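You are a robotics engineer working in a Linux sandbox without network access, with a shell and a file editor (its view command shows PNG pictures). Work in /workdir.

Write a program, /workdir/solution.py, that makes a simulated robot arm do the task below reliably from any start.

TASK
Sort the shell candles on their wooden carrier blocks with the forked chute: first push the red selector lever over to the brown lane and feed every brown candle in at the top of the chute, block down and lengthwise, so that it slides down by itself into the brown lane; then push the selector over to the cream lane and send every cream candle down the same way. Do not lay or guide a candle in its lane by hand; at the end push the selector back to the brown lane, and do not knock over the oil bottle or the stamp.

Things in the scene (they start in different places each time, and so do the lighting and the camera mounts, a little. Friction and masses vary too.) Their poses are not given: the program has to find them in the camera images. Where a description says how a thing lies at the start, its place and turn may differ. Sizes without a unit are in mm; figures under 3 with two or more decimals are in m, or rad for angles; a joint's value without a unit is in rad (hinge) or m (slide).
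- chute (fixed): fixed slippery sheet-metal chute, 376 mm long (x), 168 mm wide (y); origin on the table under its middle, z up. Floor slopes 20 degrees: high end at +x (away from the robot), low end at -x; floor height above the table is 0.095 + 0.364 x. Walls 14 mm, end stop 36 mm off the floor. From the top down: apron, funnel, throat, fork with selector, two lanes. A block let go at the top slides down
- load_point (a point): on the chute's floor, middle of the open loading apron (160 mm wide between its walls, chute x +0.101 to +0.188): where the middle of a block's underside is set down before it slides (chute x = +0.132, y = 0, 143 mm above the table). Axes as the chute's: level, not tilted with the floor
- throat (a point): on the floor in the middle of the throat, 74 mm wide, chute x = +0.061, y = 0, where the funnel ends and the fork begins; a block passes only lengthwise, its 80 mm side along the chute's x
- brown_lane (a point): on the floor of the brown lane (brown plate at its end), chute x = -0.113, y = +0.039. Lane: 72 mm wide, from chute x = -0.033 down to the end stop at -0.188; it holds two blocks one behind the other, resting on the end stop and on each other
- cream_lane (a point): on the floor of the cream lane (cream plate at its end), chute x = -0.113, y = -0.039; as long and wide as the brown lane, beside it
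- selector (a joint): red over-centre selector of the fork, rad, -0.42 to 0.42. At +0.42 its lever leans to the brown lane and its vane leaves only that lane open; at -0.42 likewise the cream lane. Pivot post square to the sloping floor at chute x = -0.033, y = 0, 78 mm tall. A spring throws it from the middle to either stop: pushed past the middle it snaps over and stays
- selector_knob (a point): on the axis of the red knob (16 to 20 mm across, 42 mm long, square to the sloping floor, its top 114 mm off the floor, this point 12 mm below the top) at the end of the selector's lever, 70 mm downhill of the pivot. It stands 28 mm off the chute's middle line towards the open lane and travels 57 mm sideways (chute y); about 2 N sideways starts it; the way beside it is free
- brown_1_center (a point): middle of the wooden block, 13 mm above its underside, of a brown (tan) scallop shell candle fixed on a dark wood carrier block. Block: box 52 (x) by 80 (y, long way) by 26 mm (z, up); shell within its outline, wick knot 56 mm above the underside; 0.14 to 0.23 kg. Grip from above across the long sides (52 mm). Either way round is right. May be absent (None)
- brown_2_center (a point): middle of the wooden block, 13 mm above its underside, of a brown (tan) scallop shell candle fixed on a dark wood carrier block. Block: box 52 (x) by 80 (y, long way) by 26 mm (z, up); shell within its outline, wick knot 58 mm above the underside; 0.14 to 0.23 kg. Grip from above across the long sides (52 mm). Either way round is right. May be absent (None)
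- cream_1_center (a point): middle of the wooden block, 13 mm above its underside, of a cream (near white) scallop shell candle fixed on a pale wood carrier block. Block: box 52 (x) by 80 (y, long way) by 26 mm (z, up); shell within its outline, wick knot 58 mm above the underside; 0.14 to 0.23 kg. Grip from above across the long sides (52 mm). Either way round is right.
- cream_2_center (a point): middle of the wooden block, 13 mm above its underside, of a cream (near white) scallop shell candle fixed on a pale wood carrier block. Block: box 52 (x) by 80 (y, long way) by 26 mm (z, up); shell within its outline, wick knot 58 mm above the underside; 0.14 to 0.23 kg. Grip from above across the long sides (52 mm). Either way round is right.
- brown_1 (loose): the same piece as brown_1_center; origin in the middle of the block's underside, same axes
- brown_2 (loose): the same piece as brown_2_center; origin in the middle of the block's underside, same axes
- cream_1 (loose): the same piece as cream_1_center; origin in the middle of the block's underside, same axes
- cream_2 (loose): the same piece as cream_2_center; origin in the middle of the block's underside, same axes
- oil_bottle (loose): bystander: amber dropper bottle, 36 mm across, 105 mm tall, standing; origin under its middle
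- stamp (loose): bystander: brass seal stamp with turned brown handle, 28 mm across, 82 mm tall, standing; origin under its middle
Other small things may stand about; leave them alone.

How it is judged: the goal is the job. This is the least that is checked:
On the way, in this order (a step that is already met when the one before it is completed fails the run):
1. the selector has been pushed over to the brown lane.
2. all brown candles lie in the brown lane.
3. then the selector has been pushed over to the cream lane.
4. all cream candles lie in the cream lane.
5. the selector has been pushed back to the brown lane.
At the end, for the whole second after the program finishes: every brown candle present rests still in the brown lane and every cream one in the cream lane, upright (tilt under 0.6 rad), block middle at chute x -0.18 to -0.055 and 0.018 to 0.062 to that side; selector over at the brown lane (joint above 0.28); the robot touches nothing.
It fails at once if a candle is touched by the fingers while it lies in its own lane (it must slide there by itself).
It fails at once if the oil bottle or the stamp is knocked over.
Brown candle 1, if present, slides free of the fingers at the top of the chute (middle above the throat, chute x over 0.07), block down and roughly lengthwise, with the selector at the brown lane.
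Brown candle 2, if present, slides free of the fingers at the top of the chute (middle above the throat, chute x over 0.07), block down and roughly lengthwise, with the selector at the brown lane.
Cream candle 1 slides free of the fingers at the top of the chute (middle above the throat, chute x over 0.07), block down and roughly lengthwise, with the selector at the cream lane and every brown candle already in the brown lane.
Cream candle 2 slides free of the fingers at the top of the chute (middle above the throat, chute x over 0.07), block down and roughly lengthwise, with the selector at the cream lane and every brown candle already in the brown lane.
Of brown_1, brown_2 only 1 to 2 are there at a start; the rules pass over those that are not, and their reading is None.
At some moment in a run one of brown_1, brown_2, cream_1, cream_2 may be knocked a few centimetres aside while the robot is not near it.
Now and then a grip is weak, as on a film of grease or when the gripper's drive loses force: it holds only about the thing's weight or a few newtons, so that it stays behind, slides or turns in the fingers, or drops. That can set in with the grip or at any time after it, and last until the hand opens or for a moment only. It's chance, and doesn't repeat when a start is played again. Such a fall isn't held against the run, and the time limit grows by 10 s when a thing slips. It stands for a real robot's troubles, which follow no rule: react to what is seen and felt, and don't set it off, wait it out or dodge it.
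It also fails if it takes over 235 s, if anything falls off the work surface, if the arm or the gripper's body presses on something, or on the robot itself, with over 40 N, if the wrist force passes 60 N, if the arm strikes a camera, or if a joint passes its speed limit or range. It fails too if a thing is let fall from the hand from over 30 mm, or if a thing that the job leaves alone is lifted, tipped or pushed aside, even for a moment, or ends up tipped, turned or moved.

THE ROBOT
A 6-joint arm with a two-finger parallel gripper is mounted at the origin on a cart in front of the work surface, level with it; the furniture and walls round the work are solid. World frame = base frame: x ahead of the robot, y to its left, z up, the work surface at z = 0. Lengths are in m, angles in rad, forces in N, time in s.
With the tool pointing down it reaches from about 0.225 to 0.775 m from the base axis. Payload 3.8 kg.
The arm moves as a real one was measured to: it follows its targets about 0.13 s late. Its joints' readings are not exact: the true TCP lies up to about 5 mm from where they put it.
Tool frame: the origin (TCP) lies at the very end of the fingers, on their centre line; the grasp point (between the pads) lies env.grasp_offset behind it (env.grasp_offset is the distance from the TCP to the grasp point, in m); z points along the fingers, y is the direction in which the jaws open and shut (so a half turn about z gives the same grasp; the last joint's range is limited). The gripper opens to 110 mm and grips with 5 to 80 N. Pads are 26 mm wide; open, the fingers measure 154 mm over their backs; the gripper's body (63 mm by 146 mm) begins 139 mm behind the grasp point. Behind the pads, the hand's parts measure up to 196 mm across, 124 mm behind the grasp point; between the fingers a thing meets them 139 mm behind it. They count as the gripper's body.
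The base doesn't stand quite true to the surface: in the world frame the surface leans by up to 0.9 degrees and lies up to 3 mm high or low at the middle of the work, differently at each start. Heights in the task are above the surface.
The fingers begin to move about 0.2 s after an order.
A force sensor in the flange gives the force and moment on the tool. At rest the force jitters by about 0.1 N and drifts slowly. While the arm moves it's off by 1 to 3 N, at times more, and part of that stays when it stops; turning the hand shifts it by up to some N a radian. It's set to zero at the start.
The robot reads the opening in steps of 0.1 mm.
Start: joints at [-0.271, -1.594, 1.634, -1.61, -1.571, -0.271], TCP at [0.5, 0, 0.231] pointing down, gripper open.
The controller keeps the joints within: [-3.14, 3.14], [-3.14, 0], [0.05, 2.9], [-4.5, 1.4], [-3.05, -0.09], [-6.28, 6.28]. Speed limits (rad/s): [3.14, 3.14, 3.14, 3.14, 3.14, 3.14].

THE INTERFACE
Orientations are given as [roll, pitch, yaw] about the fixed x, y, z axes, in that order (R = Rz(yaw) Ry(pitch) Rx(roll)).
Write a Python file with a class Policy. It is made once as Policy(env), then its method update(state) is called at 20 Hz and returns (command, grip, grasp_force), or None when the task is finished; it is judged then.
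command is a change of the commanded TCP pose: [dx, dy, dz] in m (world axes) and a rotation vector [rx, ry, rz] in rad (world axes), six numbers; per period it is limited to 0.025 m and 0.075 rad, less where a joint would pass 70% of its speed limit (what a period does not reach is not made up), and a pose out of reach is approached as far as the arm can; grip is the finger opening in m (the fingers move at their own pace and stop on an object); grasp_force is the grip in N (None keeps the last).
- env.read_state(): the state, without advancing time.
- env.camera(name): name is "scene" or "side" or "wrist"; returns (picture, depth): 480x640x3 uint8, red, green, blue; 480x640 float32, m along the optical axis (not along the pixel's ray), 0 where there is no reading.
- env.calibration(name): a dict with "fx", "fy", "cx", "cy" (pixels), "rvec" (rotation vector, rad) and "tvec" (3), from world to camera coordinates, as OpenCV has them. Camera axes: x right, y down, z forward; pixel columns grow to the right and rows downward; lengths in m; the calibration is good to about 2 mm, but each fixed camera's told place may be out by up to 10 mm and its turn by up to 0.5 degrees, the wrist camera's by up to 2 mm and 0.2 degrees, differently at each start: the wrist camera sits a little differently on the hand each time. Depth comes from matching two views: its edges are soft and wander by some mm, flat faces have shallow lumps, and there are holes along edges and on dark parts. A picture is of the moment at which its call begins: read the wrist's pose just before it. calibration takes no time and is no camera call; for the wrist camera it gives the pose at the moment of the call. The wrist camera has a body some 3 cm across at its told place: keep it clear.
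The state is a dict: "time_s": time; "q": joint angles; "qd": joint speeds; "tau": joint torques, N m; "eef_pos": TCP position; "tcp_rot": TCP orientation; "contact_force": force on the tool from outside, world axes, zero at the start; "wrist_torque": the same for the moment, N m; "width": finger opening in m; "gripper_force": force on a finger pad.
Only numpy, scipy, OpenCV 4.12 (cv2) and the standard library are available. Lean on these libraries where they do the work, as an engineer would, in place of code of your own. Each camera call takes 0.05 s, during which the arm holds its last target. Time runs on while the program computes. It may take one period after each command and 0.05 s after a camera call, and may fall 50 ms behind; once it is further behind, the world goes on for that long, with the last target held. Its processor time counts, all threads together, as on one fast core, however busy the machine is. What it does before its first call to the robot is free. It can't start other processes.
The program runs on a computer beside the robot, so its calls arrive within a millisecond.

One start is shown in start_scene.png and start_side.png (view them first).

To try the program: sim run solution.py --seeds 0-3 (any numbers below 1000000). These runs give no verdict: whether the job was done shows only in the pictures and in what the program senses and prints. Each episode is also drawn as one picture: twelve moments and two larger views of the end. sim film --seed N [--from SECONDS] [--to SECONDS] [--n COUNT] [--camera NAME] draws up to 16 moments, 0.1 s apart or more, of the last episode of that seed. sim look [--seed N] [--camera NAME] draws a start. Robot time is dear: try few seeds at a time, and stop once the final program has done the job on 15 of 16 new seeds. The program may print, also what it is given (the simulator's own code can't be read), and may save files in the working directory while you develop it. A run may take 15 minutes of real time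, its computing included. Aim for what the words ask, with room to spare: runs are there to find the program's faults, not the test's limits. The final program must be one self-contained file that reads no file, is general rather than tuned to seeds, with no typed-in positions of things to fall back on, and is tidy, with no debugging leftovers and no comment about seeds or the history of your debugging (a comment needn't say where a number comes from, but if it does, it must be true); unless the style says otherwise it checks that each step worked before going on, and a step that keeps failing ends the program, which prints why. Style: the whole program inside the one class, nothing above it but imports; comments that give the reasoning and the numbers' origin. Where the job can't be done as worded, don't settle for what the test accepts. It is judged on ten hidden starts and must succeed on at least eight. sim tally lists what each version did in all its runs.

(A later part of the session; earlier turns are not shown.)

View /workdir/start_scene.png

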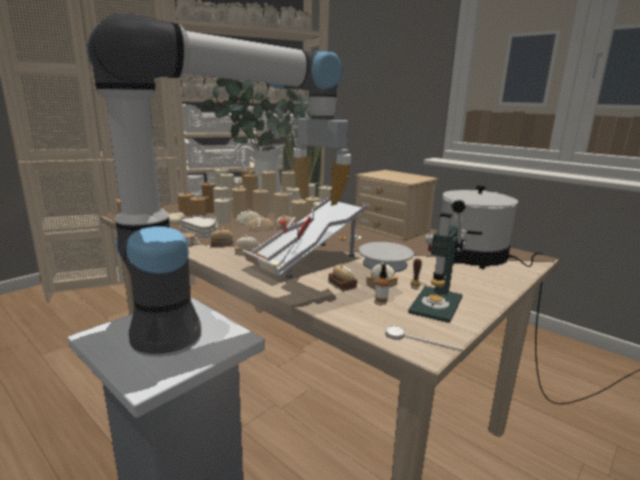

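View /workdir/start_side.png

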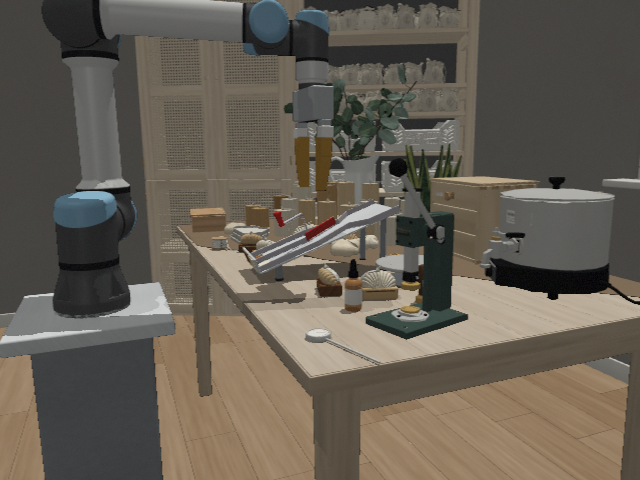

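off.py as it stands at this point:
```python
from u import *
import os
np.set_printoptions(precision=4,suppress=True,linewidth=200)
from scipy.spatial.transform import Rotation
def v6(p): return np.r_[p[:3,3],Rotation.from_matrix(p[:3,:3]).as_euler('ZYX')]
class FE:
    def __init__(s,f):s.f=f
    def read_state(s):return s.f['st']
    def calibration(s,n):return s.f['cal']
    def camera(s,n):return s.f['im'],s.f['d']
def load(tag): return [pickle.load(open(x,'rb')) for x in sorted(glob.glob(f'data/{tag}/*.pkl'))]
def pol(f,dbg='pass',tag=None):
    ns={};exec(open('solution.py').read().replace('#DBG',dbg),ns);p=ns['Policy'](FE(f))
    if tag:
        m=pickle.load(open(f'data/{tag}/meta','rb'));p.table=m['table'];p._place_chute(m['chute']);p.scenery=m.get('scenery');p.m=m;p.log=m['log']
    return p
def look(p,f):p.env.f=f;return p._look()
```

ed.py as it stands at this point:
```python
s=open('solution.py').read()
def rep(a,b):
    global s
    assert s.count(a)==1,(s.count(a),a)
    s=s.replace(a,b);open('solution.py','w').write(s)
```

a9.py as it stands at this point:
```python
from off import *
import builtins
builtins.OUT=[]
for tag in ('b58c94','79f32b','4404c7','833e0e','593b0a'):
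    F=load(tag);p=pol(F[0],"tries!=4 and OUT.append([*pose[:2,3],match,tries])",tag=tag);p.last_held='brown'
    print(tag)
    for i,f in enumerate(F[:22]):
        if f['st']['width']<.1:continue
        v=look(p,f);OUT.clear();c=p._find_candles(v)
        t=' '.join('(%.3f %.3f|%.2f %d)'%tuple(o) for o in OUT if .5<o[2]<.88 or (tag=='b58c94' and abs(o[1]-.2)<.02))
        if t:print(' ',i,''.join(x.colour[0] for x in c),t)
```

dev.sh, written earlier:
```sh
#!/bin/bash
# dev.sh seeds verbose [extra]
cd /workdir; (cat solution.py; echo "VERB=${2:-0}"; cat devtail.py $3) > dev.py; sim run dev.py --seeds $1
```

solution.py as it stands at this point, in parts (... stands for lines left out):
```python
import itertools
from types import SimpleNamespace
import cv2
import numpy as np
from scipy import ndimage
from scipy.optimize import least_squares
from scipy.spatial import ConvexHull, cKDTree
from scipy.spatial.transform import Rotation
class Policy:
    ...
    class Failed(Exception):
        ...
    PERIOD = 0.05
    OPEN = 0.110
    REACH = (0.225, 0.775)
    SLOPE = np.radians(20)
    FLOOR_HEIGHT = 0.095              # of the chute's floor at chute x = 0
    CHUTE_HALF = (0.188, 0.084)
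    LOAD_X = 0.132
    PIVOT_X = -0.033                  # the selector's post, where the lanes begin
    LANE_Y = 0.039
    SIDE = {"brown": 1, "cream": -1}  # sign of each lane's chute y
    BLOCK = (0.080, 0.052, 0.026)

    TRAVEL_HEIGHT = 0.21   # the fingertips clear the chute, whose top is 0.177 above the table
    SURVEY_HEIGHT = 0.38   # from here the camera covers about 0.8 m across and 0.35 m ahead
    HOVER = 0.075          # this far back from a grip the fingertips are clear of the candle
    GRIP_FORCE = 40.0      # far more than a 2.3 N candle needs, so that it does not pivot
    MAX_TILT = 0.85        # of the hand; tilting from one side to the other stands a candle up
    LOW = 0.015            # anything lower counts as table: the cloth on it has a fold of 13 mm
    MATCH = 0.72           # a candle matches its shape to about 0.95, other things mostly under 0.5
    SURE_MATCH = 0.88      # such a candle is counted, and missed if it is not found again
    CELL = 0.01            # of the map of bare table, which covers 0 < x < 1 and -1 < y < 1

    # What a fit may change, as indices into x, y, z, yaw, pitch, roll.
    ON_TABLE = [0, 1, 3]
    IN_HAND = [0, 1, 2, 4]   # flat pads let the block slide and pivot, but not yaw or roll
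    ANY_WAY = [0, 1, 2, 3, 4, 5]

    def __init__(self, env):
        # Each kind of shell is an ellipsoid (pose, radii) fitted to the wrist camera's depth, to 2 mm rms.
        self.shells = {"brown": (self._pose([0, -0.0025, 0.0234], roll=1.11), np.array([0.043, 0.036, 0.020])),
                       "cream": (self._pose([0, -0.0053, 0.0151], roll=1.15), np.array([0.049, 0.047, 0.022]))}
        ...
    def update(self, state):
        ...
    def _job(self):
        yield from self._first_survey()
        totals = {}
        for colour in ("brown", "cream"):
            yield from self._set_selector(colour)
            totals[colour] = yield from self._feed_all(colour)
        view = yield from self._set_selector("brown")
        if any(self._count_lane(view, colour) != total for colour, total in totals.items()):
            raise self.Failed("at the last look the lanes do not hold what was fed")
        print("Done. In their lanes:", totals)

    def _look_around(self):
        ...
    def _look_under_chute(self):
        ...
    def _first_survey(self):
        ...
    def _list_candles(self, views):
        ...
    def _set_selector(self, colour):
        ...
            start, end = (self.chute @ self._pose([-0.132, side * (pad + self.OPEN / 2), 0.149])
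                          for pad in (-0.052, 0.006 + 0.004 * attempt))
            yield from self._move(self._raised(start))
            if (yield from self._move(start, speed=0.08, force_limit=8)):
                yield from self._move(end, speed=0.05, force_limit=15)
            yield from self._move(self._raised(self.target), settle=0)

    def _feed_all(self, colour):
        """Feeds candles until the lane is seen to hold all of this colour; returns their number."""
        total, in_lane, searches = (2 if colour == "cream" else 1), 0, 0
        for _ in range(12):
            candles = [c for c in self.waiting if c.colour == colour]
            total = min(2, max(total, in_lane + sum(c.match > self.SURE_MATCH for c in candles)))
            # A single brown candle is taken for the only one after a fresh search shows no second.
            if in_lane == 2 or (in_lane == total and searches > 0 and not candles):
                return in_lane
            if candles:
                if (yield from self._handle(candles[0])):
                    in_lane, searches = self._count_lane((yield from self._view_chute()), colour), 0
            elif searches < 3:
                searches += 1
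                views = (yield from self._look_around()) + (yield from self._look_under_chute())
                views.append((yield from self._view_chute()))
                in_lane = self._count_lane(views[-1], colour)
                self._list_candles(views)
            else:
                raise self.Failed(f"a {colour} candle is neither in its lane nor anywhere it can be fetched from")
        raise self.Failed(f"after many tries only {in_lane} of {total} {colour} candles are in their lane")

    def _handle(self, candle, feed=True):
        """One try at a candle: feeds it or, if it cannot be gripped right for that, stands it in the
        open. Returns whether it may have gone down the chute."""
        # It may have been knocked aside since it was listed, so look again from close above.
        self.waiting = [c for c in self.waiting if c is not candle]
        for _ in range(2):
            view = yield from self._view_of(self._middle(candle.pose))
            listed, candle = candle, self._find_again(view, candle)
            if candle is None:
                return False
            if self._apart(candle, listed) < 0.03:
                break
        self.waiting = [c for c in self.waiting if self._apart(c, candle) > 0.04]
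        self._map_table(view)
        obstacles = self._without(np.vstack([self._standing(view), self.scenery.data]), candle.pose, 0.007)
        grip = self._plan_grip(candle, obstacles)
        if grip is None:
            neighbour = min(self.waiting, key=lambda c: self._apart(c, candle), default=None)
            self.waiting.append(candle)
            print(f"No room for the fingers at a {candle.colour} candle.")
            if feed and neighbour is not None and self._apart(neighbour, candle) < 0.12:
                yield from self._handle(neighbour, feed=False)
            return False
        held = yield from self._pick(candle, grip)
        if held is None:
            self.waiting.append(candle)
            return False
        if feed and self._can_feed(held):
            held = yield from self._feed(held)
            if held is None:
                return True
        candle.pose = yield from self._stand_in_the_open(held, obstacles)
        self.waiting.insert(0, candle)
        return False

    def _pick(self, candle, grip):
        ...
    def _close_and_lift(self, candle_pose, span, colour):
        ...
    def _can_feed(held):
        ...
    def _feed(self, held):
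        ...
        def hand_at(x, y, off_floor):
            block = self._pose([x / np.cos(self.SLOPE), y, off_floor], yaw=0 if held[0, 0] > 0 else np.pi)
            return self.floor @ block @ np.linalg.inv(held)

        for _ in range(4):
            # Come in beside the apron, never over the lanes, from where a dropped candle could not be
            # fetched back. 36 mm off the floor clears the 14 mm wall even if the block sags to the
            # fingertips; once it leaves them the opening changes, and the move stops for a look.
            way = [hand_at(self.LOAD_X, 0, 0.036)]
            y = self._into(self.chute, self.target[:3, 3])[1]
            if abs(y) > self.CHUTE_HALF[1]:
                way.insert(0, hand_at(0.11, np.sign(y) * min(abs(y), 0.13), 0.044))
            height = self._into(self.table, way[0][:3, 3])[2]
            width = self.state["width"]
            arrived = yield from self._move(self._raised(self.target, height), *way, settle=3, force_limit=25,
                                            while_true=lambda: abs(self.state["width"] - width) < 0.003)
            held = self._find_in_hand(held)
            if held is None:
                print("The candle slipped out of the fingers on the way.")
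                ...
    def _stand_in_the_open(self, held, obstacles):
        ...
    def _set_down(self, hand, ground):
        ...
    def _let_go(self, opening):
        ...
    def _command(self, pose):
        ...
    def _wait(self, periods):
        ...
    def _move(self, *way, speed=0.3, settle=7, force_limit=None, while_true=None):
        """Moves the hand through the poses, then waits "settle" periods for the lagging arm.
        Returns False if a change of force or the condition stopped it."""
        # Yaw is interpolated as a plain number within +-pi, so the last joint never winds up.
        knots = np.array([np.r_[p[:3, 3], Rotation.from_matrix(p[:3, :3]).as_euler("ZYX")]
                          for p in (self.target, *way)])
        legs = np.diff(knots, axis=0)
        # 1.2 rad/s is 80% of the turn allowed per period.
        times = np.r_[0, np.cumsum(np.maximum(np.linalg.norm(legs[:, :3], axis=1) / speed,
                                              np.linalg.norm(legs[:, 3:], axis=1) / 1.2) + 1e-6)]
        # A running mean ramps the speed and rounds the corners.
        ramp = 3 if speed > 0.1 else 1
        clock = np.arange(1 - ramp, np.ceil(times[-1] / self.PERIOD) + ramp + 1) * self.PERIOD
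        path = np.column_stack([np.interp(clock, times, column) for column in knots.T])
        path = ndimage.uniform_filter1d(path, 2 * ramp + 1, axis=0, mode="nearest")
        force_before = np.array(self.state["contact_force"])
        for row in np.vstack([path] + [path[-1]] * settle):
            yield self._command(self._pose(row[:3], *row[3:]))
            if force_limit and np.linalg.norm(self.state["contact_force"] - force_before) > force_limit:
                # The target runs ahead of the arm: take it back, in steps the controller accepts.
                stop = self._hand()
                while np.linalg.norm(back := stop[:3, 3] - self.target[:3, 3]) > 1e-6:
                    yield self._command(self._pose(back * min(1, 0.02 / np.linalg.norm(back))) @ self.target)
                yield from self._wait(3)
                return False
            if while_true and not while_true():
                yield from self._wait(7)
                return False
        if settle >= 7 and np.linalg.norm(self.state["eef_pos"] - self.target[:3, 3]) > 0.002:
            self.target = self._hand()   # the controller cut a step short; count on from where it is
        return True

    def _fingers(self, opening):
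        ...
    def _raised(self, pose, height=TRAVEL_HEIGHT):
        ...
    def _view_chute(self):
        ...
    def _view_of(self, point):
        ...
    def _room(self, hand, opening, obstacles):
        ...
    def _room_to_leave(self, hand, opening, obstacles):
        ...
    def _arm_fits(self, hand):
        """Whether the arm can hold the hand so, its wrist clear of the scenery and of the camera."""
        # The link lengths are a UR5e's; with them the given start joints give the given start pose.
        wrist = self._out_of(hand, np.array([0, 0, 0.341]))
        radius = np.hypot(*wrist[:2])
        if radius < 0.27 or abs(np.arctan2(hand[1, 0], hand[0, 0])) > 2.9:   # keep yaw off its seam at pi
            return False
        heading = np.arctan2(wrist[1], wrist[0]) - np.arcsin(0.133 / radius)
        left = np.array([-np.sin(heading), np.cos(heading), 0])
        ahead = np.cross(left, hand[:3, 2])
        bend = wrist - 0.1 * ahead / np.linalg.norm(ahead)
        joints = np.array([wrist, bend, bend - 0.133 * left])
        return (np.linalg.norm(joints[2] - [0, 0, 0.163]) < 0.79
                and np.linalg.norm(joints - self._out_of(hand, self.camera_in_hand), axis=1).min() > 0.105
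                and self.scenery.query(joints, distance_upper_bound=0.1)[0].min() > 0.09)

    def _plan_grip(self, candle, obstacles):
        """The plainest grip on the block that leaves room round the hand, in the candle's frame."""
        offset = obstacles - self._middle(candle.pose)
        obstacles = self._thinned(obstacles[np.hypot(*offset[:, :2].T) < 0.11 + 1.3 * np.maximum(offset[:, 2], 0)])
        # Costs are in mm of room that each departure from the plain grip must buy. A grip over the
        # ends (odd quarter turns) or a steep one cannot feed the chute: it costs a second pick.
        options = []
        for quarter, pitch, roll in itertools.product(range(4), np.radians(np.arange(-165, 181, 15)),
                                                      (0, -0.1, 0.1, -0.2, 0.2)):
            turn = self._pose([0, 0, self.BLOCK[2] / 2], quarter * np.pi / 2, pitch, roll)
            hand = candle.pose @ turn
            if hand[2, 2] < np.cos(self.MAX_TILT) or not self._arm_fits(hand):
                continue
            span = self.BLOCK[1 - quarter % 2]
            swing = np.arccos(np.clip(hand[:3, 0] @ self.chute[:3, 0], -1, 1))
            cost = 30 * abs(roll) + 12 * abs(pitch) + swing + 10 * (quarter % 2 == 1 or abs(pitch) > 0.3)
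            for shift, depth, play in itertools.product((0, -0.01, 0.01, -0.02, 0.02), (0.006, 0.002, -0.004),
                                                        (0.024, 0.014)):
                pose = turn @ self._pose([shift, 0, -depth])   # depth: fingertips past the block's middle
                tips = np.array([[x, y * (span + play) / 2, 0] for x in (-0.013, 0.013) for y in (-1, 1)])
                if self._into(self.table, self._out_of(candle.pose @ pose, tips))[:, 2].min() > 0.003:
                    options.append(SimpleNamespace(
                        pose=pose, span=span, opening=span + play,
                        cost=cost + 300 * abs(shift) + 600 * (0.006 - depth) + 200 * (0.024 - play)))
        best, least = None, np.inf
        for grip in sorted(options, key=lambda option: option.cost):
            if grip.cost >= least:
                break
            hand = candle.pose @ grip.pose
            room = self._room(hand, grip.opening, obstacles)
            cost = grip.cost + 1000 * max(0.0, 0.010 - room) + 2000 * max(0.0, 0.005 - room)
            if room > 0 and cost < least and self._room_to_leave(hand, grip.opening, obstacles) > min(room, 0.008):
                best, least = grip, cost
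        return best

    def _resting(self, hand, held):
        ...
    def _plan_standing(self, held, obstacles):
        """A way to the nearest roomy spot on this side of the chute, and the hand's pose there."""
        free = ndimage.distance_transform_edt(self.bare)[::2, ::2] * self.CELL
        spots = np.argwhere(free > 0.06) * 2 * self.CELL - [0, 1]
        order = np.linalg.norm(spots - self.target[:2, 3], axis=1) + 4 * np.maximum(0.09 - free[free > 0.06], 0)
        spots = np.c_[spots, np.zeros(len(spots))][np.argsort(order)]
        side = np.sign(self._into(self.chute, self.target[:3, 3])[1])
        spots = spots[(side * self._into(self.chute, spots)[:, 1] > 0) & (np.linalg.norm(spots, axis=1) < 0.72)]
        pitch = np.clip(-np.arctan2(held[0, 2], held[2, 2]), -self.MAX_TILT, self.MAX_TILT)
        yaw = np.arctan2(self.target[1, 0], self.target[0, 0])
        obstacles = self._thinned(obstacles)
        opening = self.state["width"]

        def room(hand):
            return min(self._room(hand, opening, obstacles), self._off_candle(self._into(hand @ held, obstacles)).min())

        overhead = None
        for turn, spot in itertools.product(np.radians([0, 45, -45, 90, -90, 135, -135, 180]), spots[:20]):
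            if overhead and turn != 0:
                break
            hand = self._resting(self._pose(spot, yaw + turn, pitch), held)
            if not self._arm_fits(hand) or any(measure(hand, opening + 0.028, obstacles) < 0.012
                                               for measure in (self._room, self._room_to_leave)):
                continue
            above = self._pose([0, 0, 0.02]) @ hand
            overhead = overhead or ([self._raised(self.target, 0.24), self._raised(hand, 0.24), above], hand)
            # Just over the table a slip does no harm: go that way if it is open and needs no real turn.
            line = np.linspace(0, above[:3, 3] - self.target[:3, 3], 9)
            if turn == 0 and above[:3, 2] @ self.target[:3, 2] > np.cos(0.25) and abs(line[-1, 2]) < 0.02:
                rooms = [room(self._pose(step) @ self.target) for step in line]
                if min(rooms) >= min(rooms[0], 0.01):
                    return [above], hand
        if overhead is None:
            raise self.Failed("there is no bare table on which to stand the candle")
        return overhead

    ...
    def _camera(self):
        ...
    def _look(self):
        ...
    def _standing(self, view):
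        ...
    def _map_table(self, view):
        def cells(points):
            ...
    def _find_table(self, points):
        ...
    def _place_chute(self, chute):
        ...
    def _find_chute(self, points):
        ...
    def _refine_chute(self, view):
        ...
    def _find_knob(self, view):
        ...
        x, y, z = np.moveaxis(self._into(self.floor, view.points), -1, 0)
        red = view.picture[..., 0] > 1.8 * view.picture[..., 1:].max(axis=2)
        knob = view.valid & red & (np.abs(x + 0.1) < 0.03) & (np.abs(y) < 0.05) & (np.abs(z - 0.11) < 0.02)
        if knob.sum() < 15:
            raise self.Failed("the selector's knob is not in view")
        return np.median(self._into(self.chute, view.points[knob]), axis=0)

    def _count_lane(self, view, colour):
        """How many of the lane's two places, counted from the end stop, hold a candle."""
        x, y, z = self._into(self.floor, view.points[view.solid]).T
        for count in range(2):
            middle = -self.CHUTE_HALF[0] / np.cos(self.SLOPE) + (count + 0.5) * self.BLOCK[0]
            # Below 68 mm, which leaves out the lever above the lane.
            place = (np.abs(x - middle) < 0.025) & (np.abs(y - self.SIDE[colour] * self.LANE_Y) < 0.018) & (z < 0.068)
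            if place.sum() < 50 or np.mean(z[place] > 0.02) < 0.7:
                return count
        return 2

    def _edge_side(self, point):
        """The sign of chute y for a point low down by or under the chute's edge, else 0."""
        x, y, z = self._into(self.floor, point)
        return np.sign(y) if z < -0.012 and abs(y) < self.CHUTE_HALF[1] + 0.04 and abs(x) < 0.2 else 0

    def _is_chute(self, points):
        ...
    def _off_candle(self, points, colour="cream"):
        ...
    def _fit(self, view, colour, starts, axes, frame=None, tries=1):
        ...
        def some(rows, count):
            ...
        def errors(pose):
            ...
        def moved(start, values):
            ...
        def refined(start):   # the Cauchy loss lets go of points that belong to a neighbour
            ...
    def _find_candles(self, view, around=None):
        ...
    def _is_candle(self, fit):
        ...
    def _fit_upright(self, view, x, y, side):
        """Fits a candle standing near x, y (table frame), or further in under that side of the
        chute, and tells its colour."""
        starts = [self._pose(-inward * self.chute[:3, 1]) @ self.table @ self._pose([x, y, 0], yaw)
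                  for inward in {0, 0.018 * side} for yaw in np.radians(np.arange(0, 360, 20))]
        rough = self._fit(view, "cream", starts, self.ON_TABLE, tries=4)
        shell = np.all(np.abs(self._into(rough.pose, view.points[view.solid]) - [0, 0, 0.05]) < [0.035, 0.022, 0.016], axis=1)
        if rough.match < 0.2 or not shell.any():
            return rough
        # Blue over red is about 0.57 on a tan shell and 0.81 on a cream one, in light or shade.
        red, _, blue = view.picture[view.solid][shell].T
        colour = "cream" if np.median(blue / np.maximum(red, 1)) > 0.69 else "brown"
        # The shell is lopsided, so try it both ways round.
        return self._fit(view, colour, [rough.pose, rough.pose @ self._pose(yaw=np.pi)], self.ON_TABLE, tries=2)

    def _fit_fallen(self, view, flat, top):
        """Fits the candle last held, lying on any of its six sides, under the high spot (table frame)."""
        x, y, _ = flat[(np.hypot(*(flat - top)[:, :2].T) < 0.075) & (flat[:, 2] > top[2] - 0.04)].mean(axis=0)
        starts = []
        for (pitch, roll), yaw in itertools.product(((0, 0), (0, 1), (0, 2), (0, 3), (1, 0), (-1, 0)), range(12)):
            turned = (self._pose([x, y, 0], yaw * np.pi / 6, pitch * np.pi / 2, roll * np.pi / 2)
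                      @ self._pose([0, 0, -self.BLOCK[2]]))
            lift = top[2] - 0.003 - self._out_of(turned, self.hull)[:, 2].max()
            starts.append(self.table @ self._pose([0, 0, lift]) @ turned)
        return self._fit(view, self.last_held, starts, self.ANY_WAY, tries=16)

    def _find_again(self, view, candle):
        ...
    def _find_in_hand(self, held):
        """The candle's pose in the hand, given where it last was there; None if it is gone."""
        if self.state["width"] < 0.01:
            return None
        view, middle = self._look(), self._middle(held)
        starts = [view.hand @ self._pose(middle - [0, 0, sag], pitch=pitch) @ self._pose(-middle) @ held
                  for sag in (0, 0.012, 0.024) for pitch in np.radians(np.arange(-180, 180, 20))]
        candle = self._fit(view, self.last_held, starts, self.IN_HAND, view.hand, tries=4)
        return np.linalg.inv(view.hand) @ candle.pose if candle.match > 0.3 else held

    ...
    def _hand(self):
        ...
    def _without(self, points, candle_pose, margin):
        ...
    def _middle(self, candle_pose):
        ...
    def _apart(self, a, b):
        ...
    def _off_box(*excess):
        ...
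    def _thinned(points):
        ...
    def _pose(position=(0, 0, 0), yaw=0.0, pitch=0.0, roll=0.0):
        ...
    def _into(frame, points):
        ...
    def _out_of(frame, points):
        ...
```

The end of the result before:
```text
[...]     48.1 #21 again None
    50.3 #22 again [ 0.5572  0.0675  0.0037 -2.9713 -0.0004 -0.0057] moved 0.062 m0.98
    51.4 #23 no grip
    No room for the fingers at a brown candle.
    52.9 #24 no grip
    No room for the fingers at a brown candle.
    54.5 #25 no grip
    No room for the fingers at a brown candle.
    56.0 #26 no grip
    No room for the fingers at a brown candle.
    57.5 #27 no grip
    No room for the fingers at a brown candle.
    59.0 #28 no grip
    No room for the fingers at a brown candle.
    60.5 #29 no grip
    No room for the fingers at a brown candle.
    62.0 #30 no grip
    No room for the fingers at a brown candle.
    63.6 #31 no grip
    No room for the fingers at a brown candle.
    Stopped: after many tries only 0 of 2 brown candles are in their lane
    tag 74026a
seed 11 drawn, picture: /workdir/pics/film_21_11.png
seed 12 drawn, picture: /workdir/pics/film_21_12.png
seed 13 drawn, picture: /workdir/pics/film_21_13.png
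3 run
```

```bash
cd /workdir; sim film --seed 13 --from 28.6 --to 30 --n 8 --camera side; python3 -c "
from off import *
F=load('74026a');G=load('730054')
ims=[F[i]['im'] for i in (14,15,19,23)]+[G[15]['im'],G[-1]['im']]
cv2.imwrite('m.png',np.vstack([np.hstack(ims[:3]),np.hstack(ims[3:])])[...,::-1])"
```

View /workdir/m.png

```text
picture: /workdir/pics/part_2_13.png
```

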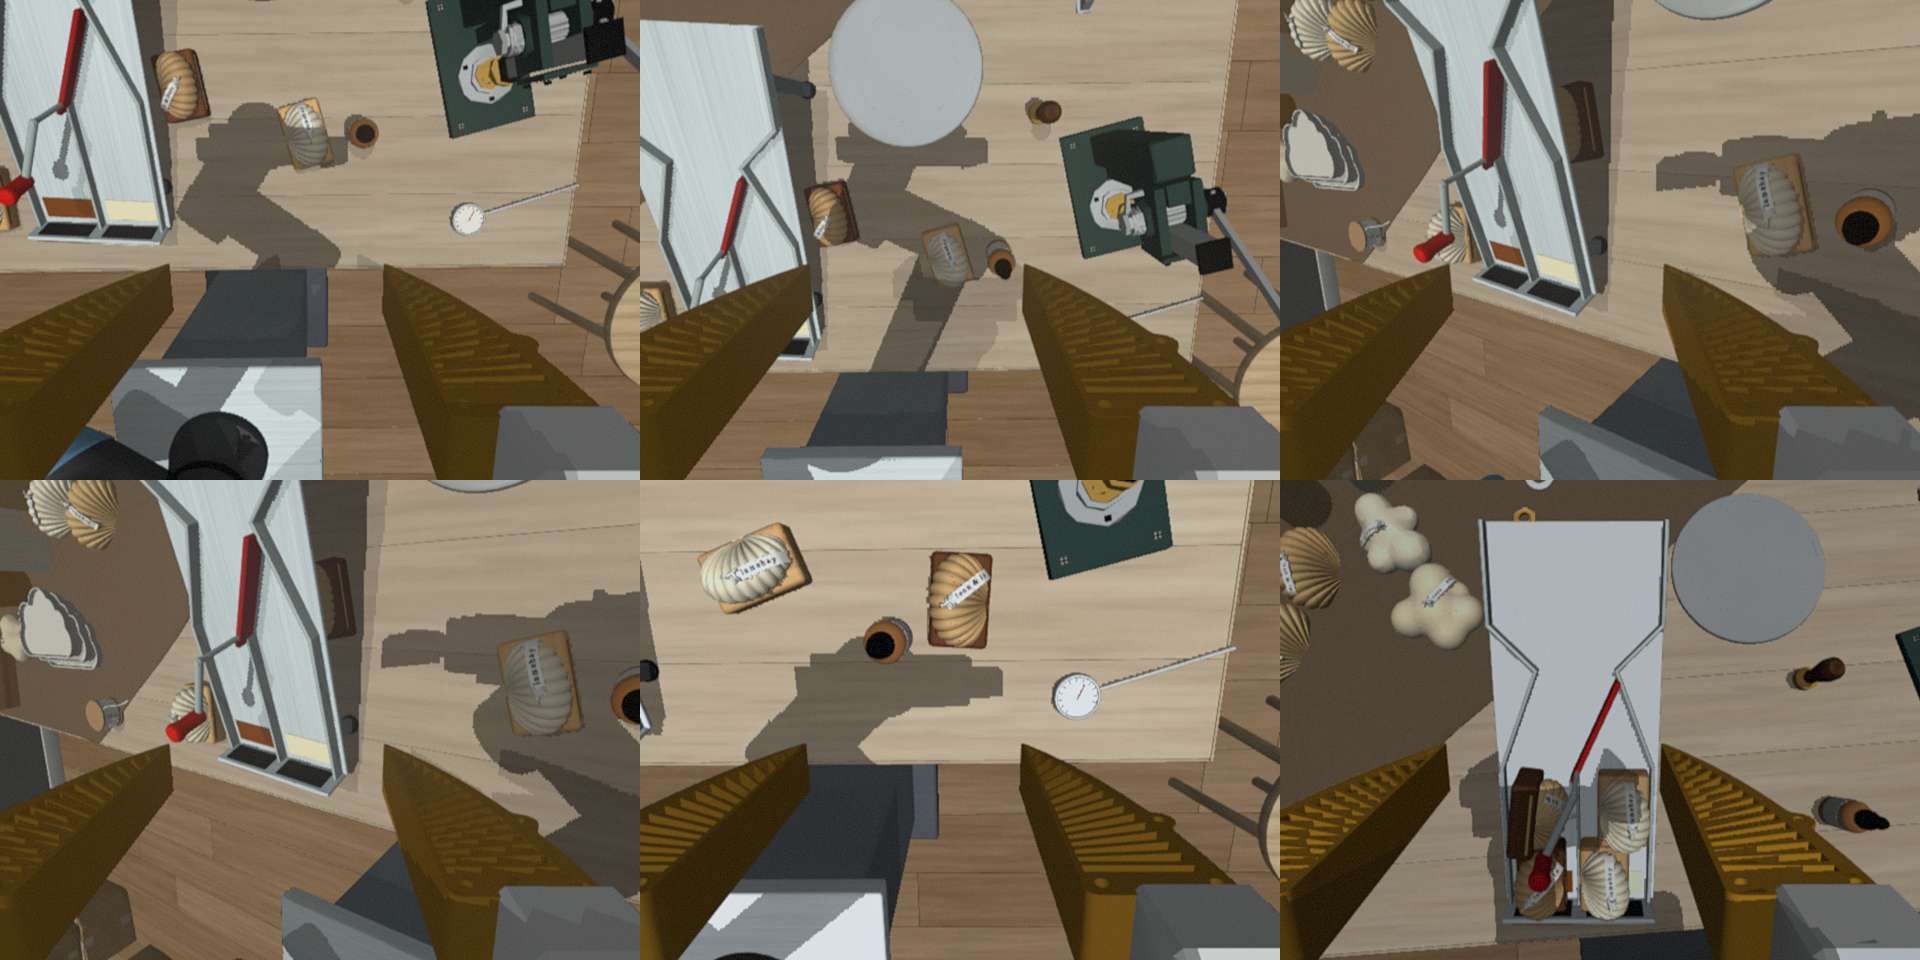

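```bash
cd /workdir; python3 - <<'E'
from ed import rep
s=open('solution.py').read()
a=s.index("    def _feed_all(");b=s.index("    def _handle(")
rep(s[a:b],'''    def _feed_all(self, colour):
        """Feeds candles until the lane is seen to hold all of this colour; returns their number."""
        def surely_waiting():   # two sightings close together may be one candle, knocked in between
            sure = [c for c in self.waiting if c.colour == colour and c.match > self.SURE_MATCH]
            return 2 if any(self._apart(c, sure[0]) > 0.1 for c in sure) else min(1, len(sure))

        total, in_lane, searches = (2 if colour == "cream" else max(1, surely_waiting())), 0, 0
        for _ in range(14):
            candles = [c for c in self.waiting if c.colour == colour]
            # A single brown candle is taken for the only one after a fresh search shows no second.
            if in_lane == 2 or (in_lane == total and searches > 0 and not candles):
                return in_lane
            if candles:
                if not (yield from self._handle(candles[0])):
                    continue
                due, searches = in_lane + 1, 0
                total = max(total, due)
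                in_lane = self._count_lane((yield from self._view_chute()), colour)
                if in_lane >= due:
                    continue
            if searches == 3:
                raise self.Failed(f"a {colour} candle is neither in its lane nor anywhere it can be fetched from")
            searches += 1
            views = (yield from self._look_around()) + (yield from self._look_under_chute())
            views.append((yield from self._view_chute()))
            self._list_candles(views)
            in_lane = self._count_lane(views[-1], colour)
            total = min(2, max(total, in_lane + surely_waiting()))
        raise self.Failed(f"after many tries only {in_lane} of {total} {colour} candles are in their lane")

''')
a=s.index("        shell = np.all(np.abs(self._into(rough.pose");b=s.index("    def _fit_fallen(")
rep(s[a:b],'''        if rough.match < 0.2:
            return rough
        # The shell is lopsided, so try it both ways round.
        return self._fit(view, self._colour(view, rough), [rough.pose, rough.pose @ self._pose(yaw=np.pi)],
                         self.ON_TABLE, tries=2)

    def _colour(self, view, fit):
        """Blue over red is about 0.57 on a tan shell and 0.81 on a cream one, in light or shade."""
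        points = self._into(fit.pose, view.points[view.solid])
        shell = np.all(np.abs(points - [0, 0, 0.049]) < [0.035, 0.026, 0.017], axis=1)
        if shell.sum() < 50:
            return fit.colour
        red, _, blue = view.picture[view.solid][shell].T
        return "cream" if np.median(blue / np.maximum(red, 1)) > 0.69 else "brown"

''')
rep("""        return self._fit(view, self.last_held, starts, self.ANY_WAY, tries=16)
""","""        fit = self._fit(view, self.last_held, starts, self.ANY_WAY, tries=16)
        if fit.pose[2, 2] > 0.9:   # upright, so it may be another candle after all
            fit.colour = self._colour(view, fit)
        return fit
""")
rep("""        return np.linalg.inv(view.hand) @ candle.pose if candle.match > 0.3 else held
""","""        now = np.linalg.inv(view.hand) @ candle.pose
        if candle.match > 0.5 and abs(self._middle(now)[1]) < 0.012:
            return now
        return held if self.state["gripper_force"] > 2 else None   # not recognised: go by feel
""")
rep("""            held = self._find_in_hand(held)
            if held is None:
""","""            if not arrived:
                yield from self._fingers(0.0)
            held = self._find_in_hand(held)
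            if held is None:
""")
rep("""                yield from self._wait(7)
                return False""","""                return False""")
rep("""    MAX_TILT = 0.85        # of the hand; tilting from one side to the other stands a candle up
""","""    TILT = 0.85            # of the hand; going from this tilt to its opposite stands a fallen candle up
    MAX_TILT = 1.10        # as a last resort, to reach under the chute
""")
rep("-self.MAX_TILT, self.MAX_TILT)","-self.TILT, self.TILT)")
rep("""            cost = 30 * abs(roll) + 12 * abs(pitch) + swing + 10 * (quarter % 2 == 1 or abs(pitch) > 0.3)
""","""            cost = (30 * abs(roll) + 12 * abs(pitch) + swing + 10 * (quarter % 2 == 1 or abs(pitch) > 0.3)
                    + 10 * (hand[2, 2] < np.cos(self.TILT)))
""")
rep("""        return (np.linalg.norm(joints[2] - [0, 0, 0.163]) < 0.79
                and np.linalg.norm(joints - self._out_of(hand, self.camera_in_hand), axis=1).min() > 0.105
""","""        camera = self._out_of(hand, self.camera_in_hand)
        return (np.linalg.norm(joints[2] - [0, 0, 0.163]) < 0.79 and joints[:, 2].min() > 0.12 and camera[2] > 0.07
                and np.linalg.norm(joints - camera, axis=1).min() > 0.105
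""")
rep('''    def _edge_side(''','''    def _stands_in_lane(self, points, colour):
        """Whether the points, measured from the middle of a lane's place, are an upright candle's."""
        points = points[np.all(np.abs(points - [0, 0, 0.044]) < [0.034, 0.034, 0.024], axis=1)][::3]
        poses = itertools.product((-0.006, 0, 0.006), np.linspace(-0.012, 0.012, 7), (-0.2, 0, 0.2), (0, np.pi))
        share = max(np.mean(np.abs(self._off_candle(self._into(self._pose([x, y, 0], yaw + flip), points), colour)) < 0.004)
                    for x, y, yaw, flip in poses)
        return share

    def _edge_side(''')
E
cat > a10.py <<'E'
from off import *
for tag in ('b58c94','79f32b','7ace07','4404c7','833e0e','593b0a','b248b6','d9a11c','6d448d','730054'):
    F=load(tag);p=pol(F[0],tag=tag);o=[]
    for f in F:
        if abs(f['st']['tcp_rot'][1])<.3 or f['st']['eef_pos'][2]<.31:continue
        v=look(p,f);q=p._into(p.floor,v.points[v.solid])
        for c in p.SIDE:
            for k in range(p._count_lane(v,c)):o.append(p._stands_in_lane(q-[-.2+(k+.5)*.08,p.SIDE[c]*.039,0],c))
    print(tag,np.round(o,2))
F=load('730054');p=pol(F[0],tag='730054')
for i in (0,14,15,16):
    v=look(p,F[i]);c=[c for c in p._find_candles(v) if c.colour=='brown'][0]
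    for fl in (0,np.pi):
        r=p._fit(v,'brown',[c.pose@p._pose(yaw=fl)],[0,1,2,3]);print(i,c.match,r.match,v6(np.linalg.inv(c.pose)@r.pose))
F=load('74026a');p=pol(F[0],tag='74026a');v=look(p,F[23]);c=[c for c in p._find_candles(v) if c.colour=='brown'][0]
o=p._without(np.vstack([p._standing(v),p.scenery.data]),c.pose,.007);g=p._plan_grip(c,o);print(g and (v6(g.pose),p._room(c.pose@g.pose,g.opening,o)))
E
OMP_NUM_THREADS=1 python3 a10.py
```

```text
b58c94 [0.96 0.97 0.96 0.98 0.98 0.97 0.97 0.97 0.98 0.98 0.97 0.99 0.98 0.96 0.99]
79f32b [0.95 0.95 0.97 0.95 0.97 0.92 0.97 0.93 0.98 0.99 0.95 0.97 0.97 0.99 0.93 0.98 0.99 0.99 0.94 0.98 0.98 0.99]
7ace07 [0.94 0.95 0.96 0.94 0.97 0.96 0.96 0.97 0.97 0.96 0.96 0.97 0.97 0.98 0.96 0.97 0.97 0.99 0.94 0.96 0.98 0.99]
4404c7 [0.97 0.96 0.96 0.97 0.97 0.96 0.97 0.98 0.98 0.96 0.97 0.99 0.97 0.97 0.98]
833e0e [0.93 0.95 0.99 0.95 0.97 0.96 0.97 0.95 0.99 0.98 0.95 0.98 0.97 0.99 0.97 0.98 0.97 0.99 0.91 0.98 0.99 0.99]
593b0a [0.92 0.96 0.97 0.95 0.98 0.96 0.97 0.97 0.97 0.97 0.97 0.97 0.97 0.99 0.97 0.98 0.97 0.98 0.96 0.96 0.98 0.99]
b248b6 [0.91 0.97 0.97 0.96 0.96 0.94 0.98 0.95 0.96 0.96 0.92 0.97 0.98 0.97 0.97 0.98 0.97 0.97 0.95 0.97 0.98 0.98]
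d9a11c [0.9  0.89 0.9  0.93 0.91 0.97 0.92 0.99 0.99 0.93 0.98 0.98 0.9  0.98 0.99]
6d448d [0.95 0.94 0.96 0.96 0.95 0.96 0.94 0.97 0.94 0.97 0.96 0.97 0.98 0.96 0.97 0.96 0.99 0.97 0.96 0.97 0.98 0.95 0.95 0.97 0.99]
730054 [0.93 0.94 0.94 0.75 0.95 0.76 0.97 0.72 0.95 0.72 0.97 0.95 0.69 0.99 0.98 0.97 0.72 0.98 0.98 0.95 0.78 0.99 0.98]
0 0.8775118900508683 0.9590342382004732 [-0.0007  0.0011  0.0025 -0.0936  0.      0.    ]
0 0.8775118900508683 0.6666810027198085 [-0.0006  0.0065  0.0027  3.0725  0.      0.    ]
14 0.8384044881912919 0.9474902728029408 [0.0009 0.0011 0.003  0.0537 0.     0.    ]
14 0.8384044881912919 0.7340157327858008 [ 0.0002  0.0082  0.0026 -2.9451  0.      0.    ]
15 0.8499793357212039 0.9421328756365316 [-0.0002  0.0013  0.0028 -0.0394  0.      0.    ]
15 0.8499793357212039 0.7001928600411105 [ 0.0014  0.0054  0.0027 -3.1161  0.      0.    ]
16 0.8508422474412044 0.9458701066876429 [-0.0005  0.0006  0.0027 -0.0585  0.      0.    ]
16 0.8508422474412044 0.6767010758300612 [0.0001 0.0059 0.0022 3.0725 0.     0.    ]
None
```

```bash
cd /workdir; python3 - <<'E'
from ed import rep
rep("ON_TABLE = [0, 1, 3]","ON_TABLE = [0, 1, 2, 3]  # height too: the arm's error differs by a few mm over the table")
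rep("IN_HAND = [0, 1, 2, 4]   #","IN_HAND = [0, 1, 2, 4]   #")
rep("""        #DBG
""","""        if axes == self.ON_TABLE and abs(self._into(self.table, pose[:3, 3])[2]) > 0.007:
            match = 0.0
        #DBG
""")
rep("""        rough = self._fit(view, "cream", starts, self.ON_TABLE, tries=4)
        if rough.match < 0.2:
            return rough
""","""        rough = self._fit(view, "cream", starts, self.ON_TABLE, tries=4)
""")
s=open('solution.py').read()
a=s.index("    def _count_lane(");b=s.index("    def _edge_side(")
rep(s[a:b],'''    def _lane_place(self, view, colour, place):
        """The view's points, measured from the middle of a lane's lower (0) or upper (1) place."""
        x = -self.CHUTE_HALF[0] / np.cos(self.SLOPE) + (place + 0.5) * self.BLOCK[0]
        points = self._into(self.floor, view.points[view.solid]) - [x, self.SIDE[colour] * self.LANE_Y, 0]
        return points[points[:, 2] < 0.068]   # leaves out the lever above the lane

    def _count_lane(self, view, colour):
        """How many of the lane's two places, counted from the end stop, hold a candle."""
        for place in range(2):
            x, y, z = self._lane_place(view, colour, place).T
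            heights = z[(np.abs(x) < 0.025) & (np.abs(y) < 0.018)]
            if len(heights) < 50 or np.mean(heights > 0.02) < 0.7:
                return place
        return 2

    def _upright_in_lane(self, view, colour, place):
        """About 0.95 of an upright candle's points fit its shape; on its side, about 0.75 do."""
        points = self._lane_place(view, colour, place)
        points = points[(np.abs(points[:, :2]).max(axis=1) < 0.034) & (points[:, 2] > 0.02)][::3]
        poses = (self._pose([x, y, 0], yaw + flip) for x, y, yaw, flip in itertools.product(
            (-0.006, 0, 0.006), np.linspace(-0.012, 0.012, 7), (-0.2, 0, 0.2), (0, np.pi)))
        return any(np.mean(np.abs(self._off_candle(self._into(pose, points), colour)) < 0.004) > 0.83 for pose in poses)

''')
rep("""        if any(self._count_lane(view, colour) != total for colour, total in totals.items()):
            raise self.Failed("at the last look the lanes do not hold what was fed")
""","""        for colour, total in totals.items():
            if self._count_lane(view, colour) != total:
                raise self.Failed(f"at the last look the {colour} lane does not hold what was fed")
            if not all(self._upright_in_lane(view, colour, place) for place in range(total)):
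                raise self.Failed(f"a {colour} candle lies tipped in its lane, where it may not be touched")
""")
rep("""            if feed and neighbour is not None and self._apart(neighbour, candle) < 0.12:
""","""            # A neighbour of the same colour is fed next anyway; one of the other is moved aside.
            if feed and neighbour and neighbour.colour != candle.colour and self._apart(neighbour, candle) < 0.16:
""")
E
OMP_NUM_THREADS=1 python3 a9.py
cat > tip.py <<'E'
Dev=Policy
class Policy(Dev):
    n=0;plan=[dict(roll=0.95),dict(pitch=-1.15)]
    def _feed(s,h):
        if s.plan and s.target[1,3]>0.25:
            k=s.plan.pop(0); s.P('STAGE',k)
            spot=[.47,.33,.07] if 'roll' in k else [.5,.36,.075]
            if 'roll' in k: k=dict(roll=-k['roll'])
            else: k=dict(yaw=-1.3,pitch=-1.15)
            p=s._pose(spot,**k)
            yield from s._move(s._raised(s.target),s._raised(p),p,speed=.2)
            yield from s._fingers(.11); yield from s._wait(10)
            b=s.target@s._pose([0,0,.09]); yield from s._move(b,s._raised(b))
            return None
        return (yield from super()._feed(h))
E
./dev.sh 14-15 0 tip.py
```

```text
b58c94
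  2 cb (0.511 0.201|0.98 2)
  3 cb (0.512 0.205|0.99 2)
  4 b (0.508 0.200|0.77 2) (0.389 -0.220|0.66 2) (0.374 -0.248|0.51 16)
  5 b (0.508 0.200|0.77 2) (0.390 -0.221|0.70 2) (0.378 -0.248|0.57 16)
  6 b (0.507 0.201|0.79 2) (0.384 -0.248|0.54 16)
  7 cb (0.512 0.204|0.98 2)
  9 c (0.517 0.229|0.51 2) (0.535 0.215|0.53 16)
  12 b (0.389 -0.218|0.68 2) (0.377 -0.249|0.57 16)
79f32b
  4 c (0.503 0.260|0.66 16)
  12 c (0.503 0.261|0.54 16)
4404c7
  2 c (0.723 0.282|0.50 2)
833e0e
  4 cbb (0.512 -0.132|0.83 2) (0.430 0.274|0.84 16)
  5 cb (0.511 -0.131|0.73 2) (0.428 0.274|0.59 16)
  6 cb (0.512 -0.132|0.77 2) (0.431 0.274|0.50 16)
  11 cb (0.512 -0.131|0.75 2)
593b0a
  4 bb (0.522 -0.015|0.62 2) (0.521 -0.012|0.61 16)
  5 bb (0.521 -0.013|0.51 2)
  6 bb (0.517 -0.024|0.55 16)
  16  (0.521 -0.012|0.51 2) (0.519 -0.033|0.51 16)
seed 14: ran (164.39 s, 7.24 s of it while the program computed)
  peaks (forces smoothed over 0.04 s; joint_speed as a share of its limit): {'wrist_N': 25.15, 'joint_speed': 0.7}
  printed:
    12.1 #6 chute [0.5838 0.0971 0.0041 0.1011] c[ 0.47  0.37  0.   -1.95  0.    0.01] m0.99 b[ 0.49 -0.11  0.    0.31 -0.01 -0.01] m0.98 c[ 0.4  -0.26  0.   -2.06  0.    0.01] m0.97
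    22.1 #9 grip brown tint 0.61 m0.95 [0.    0.    0.007 0.    0.    0.   ] 0.076 room 0.0262 cpu 0.14
    45.4 #20 chute [0.5838 0.0971 0.0041 0.1011] c[ 0.47  0.36  0.   -1.94  0.    0.01] m0.99 c[ 0.43  0.39  0.   -1.97  0.    0.01] m0.97 c[ 0.4  -0.26  0.   -2.09  0.    0.01] m0.96
    55.3 #23 again [ 0.4376  0.3941  0.0003 -1.9674  0.0025  0.0138] moved 0.046 m0.98
    56.2 #24 grip cream tint 0.80 m0.98 [0.    0.    0.007 3.142 0.    0.   ] 0.076 room 0.0641 cpu 0.10
    62.0 #26 STAGE {'roll': 0.95}
    81.7 #34 chute [0.5838 0.0971 0.0041 0.1011] c[0.47 0.33 0.   2.95 0.01 0.  ] m0.99 c[ 0.4  -0.26  0.   -2.08  0.    0.01] m0.97
    84.8 #35 grip cream tint 0.80 m0.99 [0.    0.    0.007 3.142 0.    0.   ] 0.076 room 0.0814 cpu 0.11
    90.1 #37 STAGE {'pitch': -1.15}
    109.9 #45 chute [0.5838 0.0971 0.0041 0.1011] c[ 0.4  -0.26  0.   -2.08  0.    0.01] m0.97 c[ 0.56  0.46  0.03 -1.5  -0.01  1.56] m0.97
    113.6 #46 grip cream tint 0.79 m0.98 [0.    0.    0.007 3.142 0.    0.   ] 0.076 room 0.0431 cpu 0.11
    128.7 #51 grip cream tint 0.79 m0.92 [-0.    -0.004  0.009  1.571  0.785 -0.   ] 0.104 room 0.0251 cpu 0.04
    134.2 #53 stand 3 [ 0.52   0.34   0.012  0.06   0.792 -0.   ]
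    142.7 #55 again [ 0.5097  0.3446  0.0018 -1.5064 -0.0039  0.0135] moved 0.015 m0.99
    142.7 #55 grip cream tint 0.80 m0.99 [0.    0.    0.007 3.142 0.    0.   ] 0.076 room 0.1199 cpu 0.11
    Done. In their lanes: {'brown': 1, 'cream': 2}
    tag b3f4bb
seed 15: ran (207.46 s, 10.51 s of it while the program computed)
  peaks (forces smoothed over 0.04 s; joint_speed as a share of its limit): {'wrist_N': 36.64, 'joint_speed': 0.7}
  printed:
    /workdir/dev.py:204: UserWarning: Gimbal lock detected. Setting third angle to zero since it is not possible to uniquely determine all angles.
      grip = self._plan_grip(candle, obstacles)
    12.4 #6 chute [ 0.5613  0.1072  0.0043 -0.0926] c[ 0.57 -0.18  0.   -2.81  0.01 -0.01] m0.99 c[ 0.59  0.4   0.01 -1.81  0.02  0.  ] m0.98 b[ 0.43  0.28  0.01  0.04 -0.01  0.01] m0.97 b[ 0.55 -0.08 -0.    1.79 -0.01 -0.01] m0.97
    23.5 #9 grip brown tint 0.57 m0.96 [0.    0.001 0.007 0.    0.    0.1  ] 0.066 room 0.0060 cpu 0.11
    28.7 #11 STAGE {'roll': 0.95}
    48.8 #19 chute [ 0.5613  0.1072  0.0043 -0.0926] b[ 0.55 -0.07  0.    1.79 -0.01 -0.01] m0.99 c[ 0.63 -0.22  0.   -2.8   0.01 -0.01] m0.98 c[ 0.59  0.4   0.01 -1.76  0.01  0.  ] m0.98 b[ 0.47  0.33  0.01  0.09 -0.01  0.01] m0.97
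    52.0 #20 grip brown tint 0.60 m0.96 [ 0.     0.     0.011  3.142  0.    -0.2  ] 0.066 room 0.0148 cpu 0.06
    66.5 #25 grip brown tint 0.56 m0.94 [ 0.02  -0.001  0.007  0.     0.    -0.1  ] 0.066 room 0.0106 cpu 0.07
    72.0 #27 STAGE {'pitch': -1.15}
    92.8 #35 chute [ 0.5613  0.1072  0.0043 -0.0926] b[ 0.4   0.45  0.04  2.08 -0.    2.16] m0.98 c[ 0.59  0.4   0.01 -1.73  0.01  0.  ] m0.98 c[ 0.63 -0.22  0.   -2.77  0.01 -0.01] m0.98
    97.7 #36 grip brown tint 0.56 m0.95 [-0.001  0.003  0.011  1.571 -1.047 -2.942] 0.104 room 0.0042 cpu 0.18
    103.1 #38 slip [-0.0077  0.0014  0.0005 -0.      0.      0.0222] 0.079275 39.3
    103.1 #38 stand 3 [ 0.48   0.38   0.039  0.479 -0.85   0.   ]
    111.5 #40 again [ 0.4993  0.3918  0.0443 -1.2238 -0.0186 -2.2099] moved 0.031 m0.92
    112.7 #41 grip brown tint 0.56 m0.91 [ 0.     0.006  0.013  1.571 -1.571  0.   ] 0.104 room 0.0200 cpu 0.10
    118.5 #43 slip [-0.0051  0.0177  0.0415  0.      0.      2.4205] 0.07791000000000001 40.0
    120.0 #43 stopped {'speed': 0.02, 'force_limit': 5} [-0.0004  0.      0.0008] [-1.3682 -0.1256  3.0475]
    The candle slipped on lifting: letting go to grip it again.
    123.5 #44 grip brown tint 0.56 m0.97 [-0.    -0.006  0.013 -1.571 -1.571  0.   ] 0.104 room 0.0207 cpu 0.10
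    129.4 #46 slip [ 0.0062  0.0001 -0.0001 -0.      0.     -0.0251] 0.078435 39.9
    129.4 #46 stand 3 [ 0.38   0.42   0.032  0.257 -0.85   0.   ]
    137.8 #48 again [ 0.355   0.4052  0.0079  1.8433 -0.0118 -0.0098] moved 0.038 m0.95
    138.7 #49 grip brown tint 0.57 m0.96 [-0.002  0.     0.007  3.142 -0.262  0.   ] 0.076 room 0.0250 cpu 0.13
    160.2 #56 grip cream tint 0.84 m0.98 [-0.    -0.     0.011  3.142  0.     0.1  ] 0.076 room 0.0253 cpu 0.08
    175.0 #61 grip cream tint 0.83 m0.98 [ 0.003 -0.     0.016  3.142 -0.785 -0.1  ] 0.066 room 0.0140 cpu 0.35
    180.7 #63 stand 1 [ 0.54  -0.1    0.019  0.34  -0.816  0.   ]
    187.4 #65 grip cream tint 0.83 m0.98 [ 0.     0.     0.011  3.142  0.    -0.1  ] 0.076 room 0.0268 cpu 0.10
    Done. In their lanes: {'brown': 2, 'cream': 2}
    tag 20a09f
seed 14 drawn, picture: /workdir/pics/film_23_14.png
seed 15 drawn, picture: /workdir/pics/film_23_15.png
2 run
```

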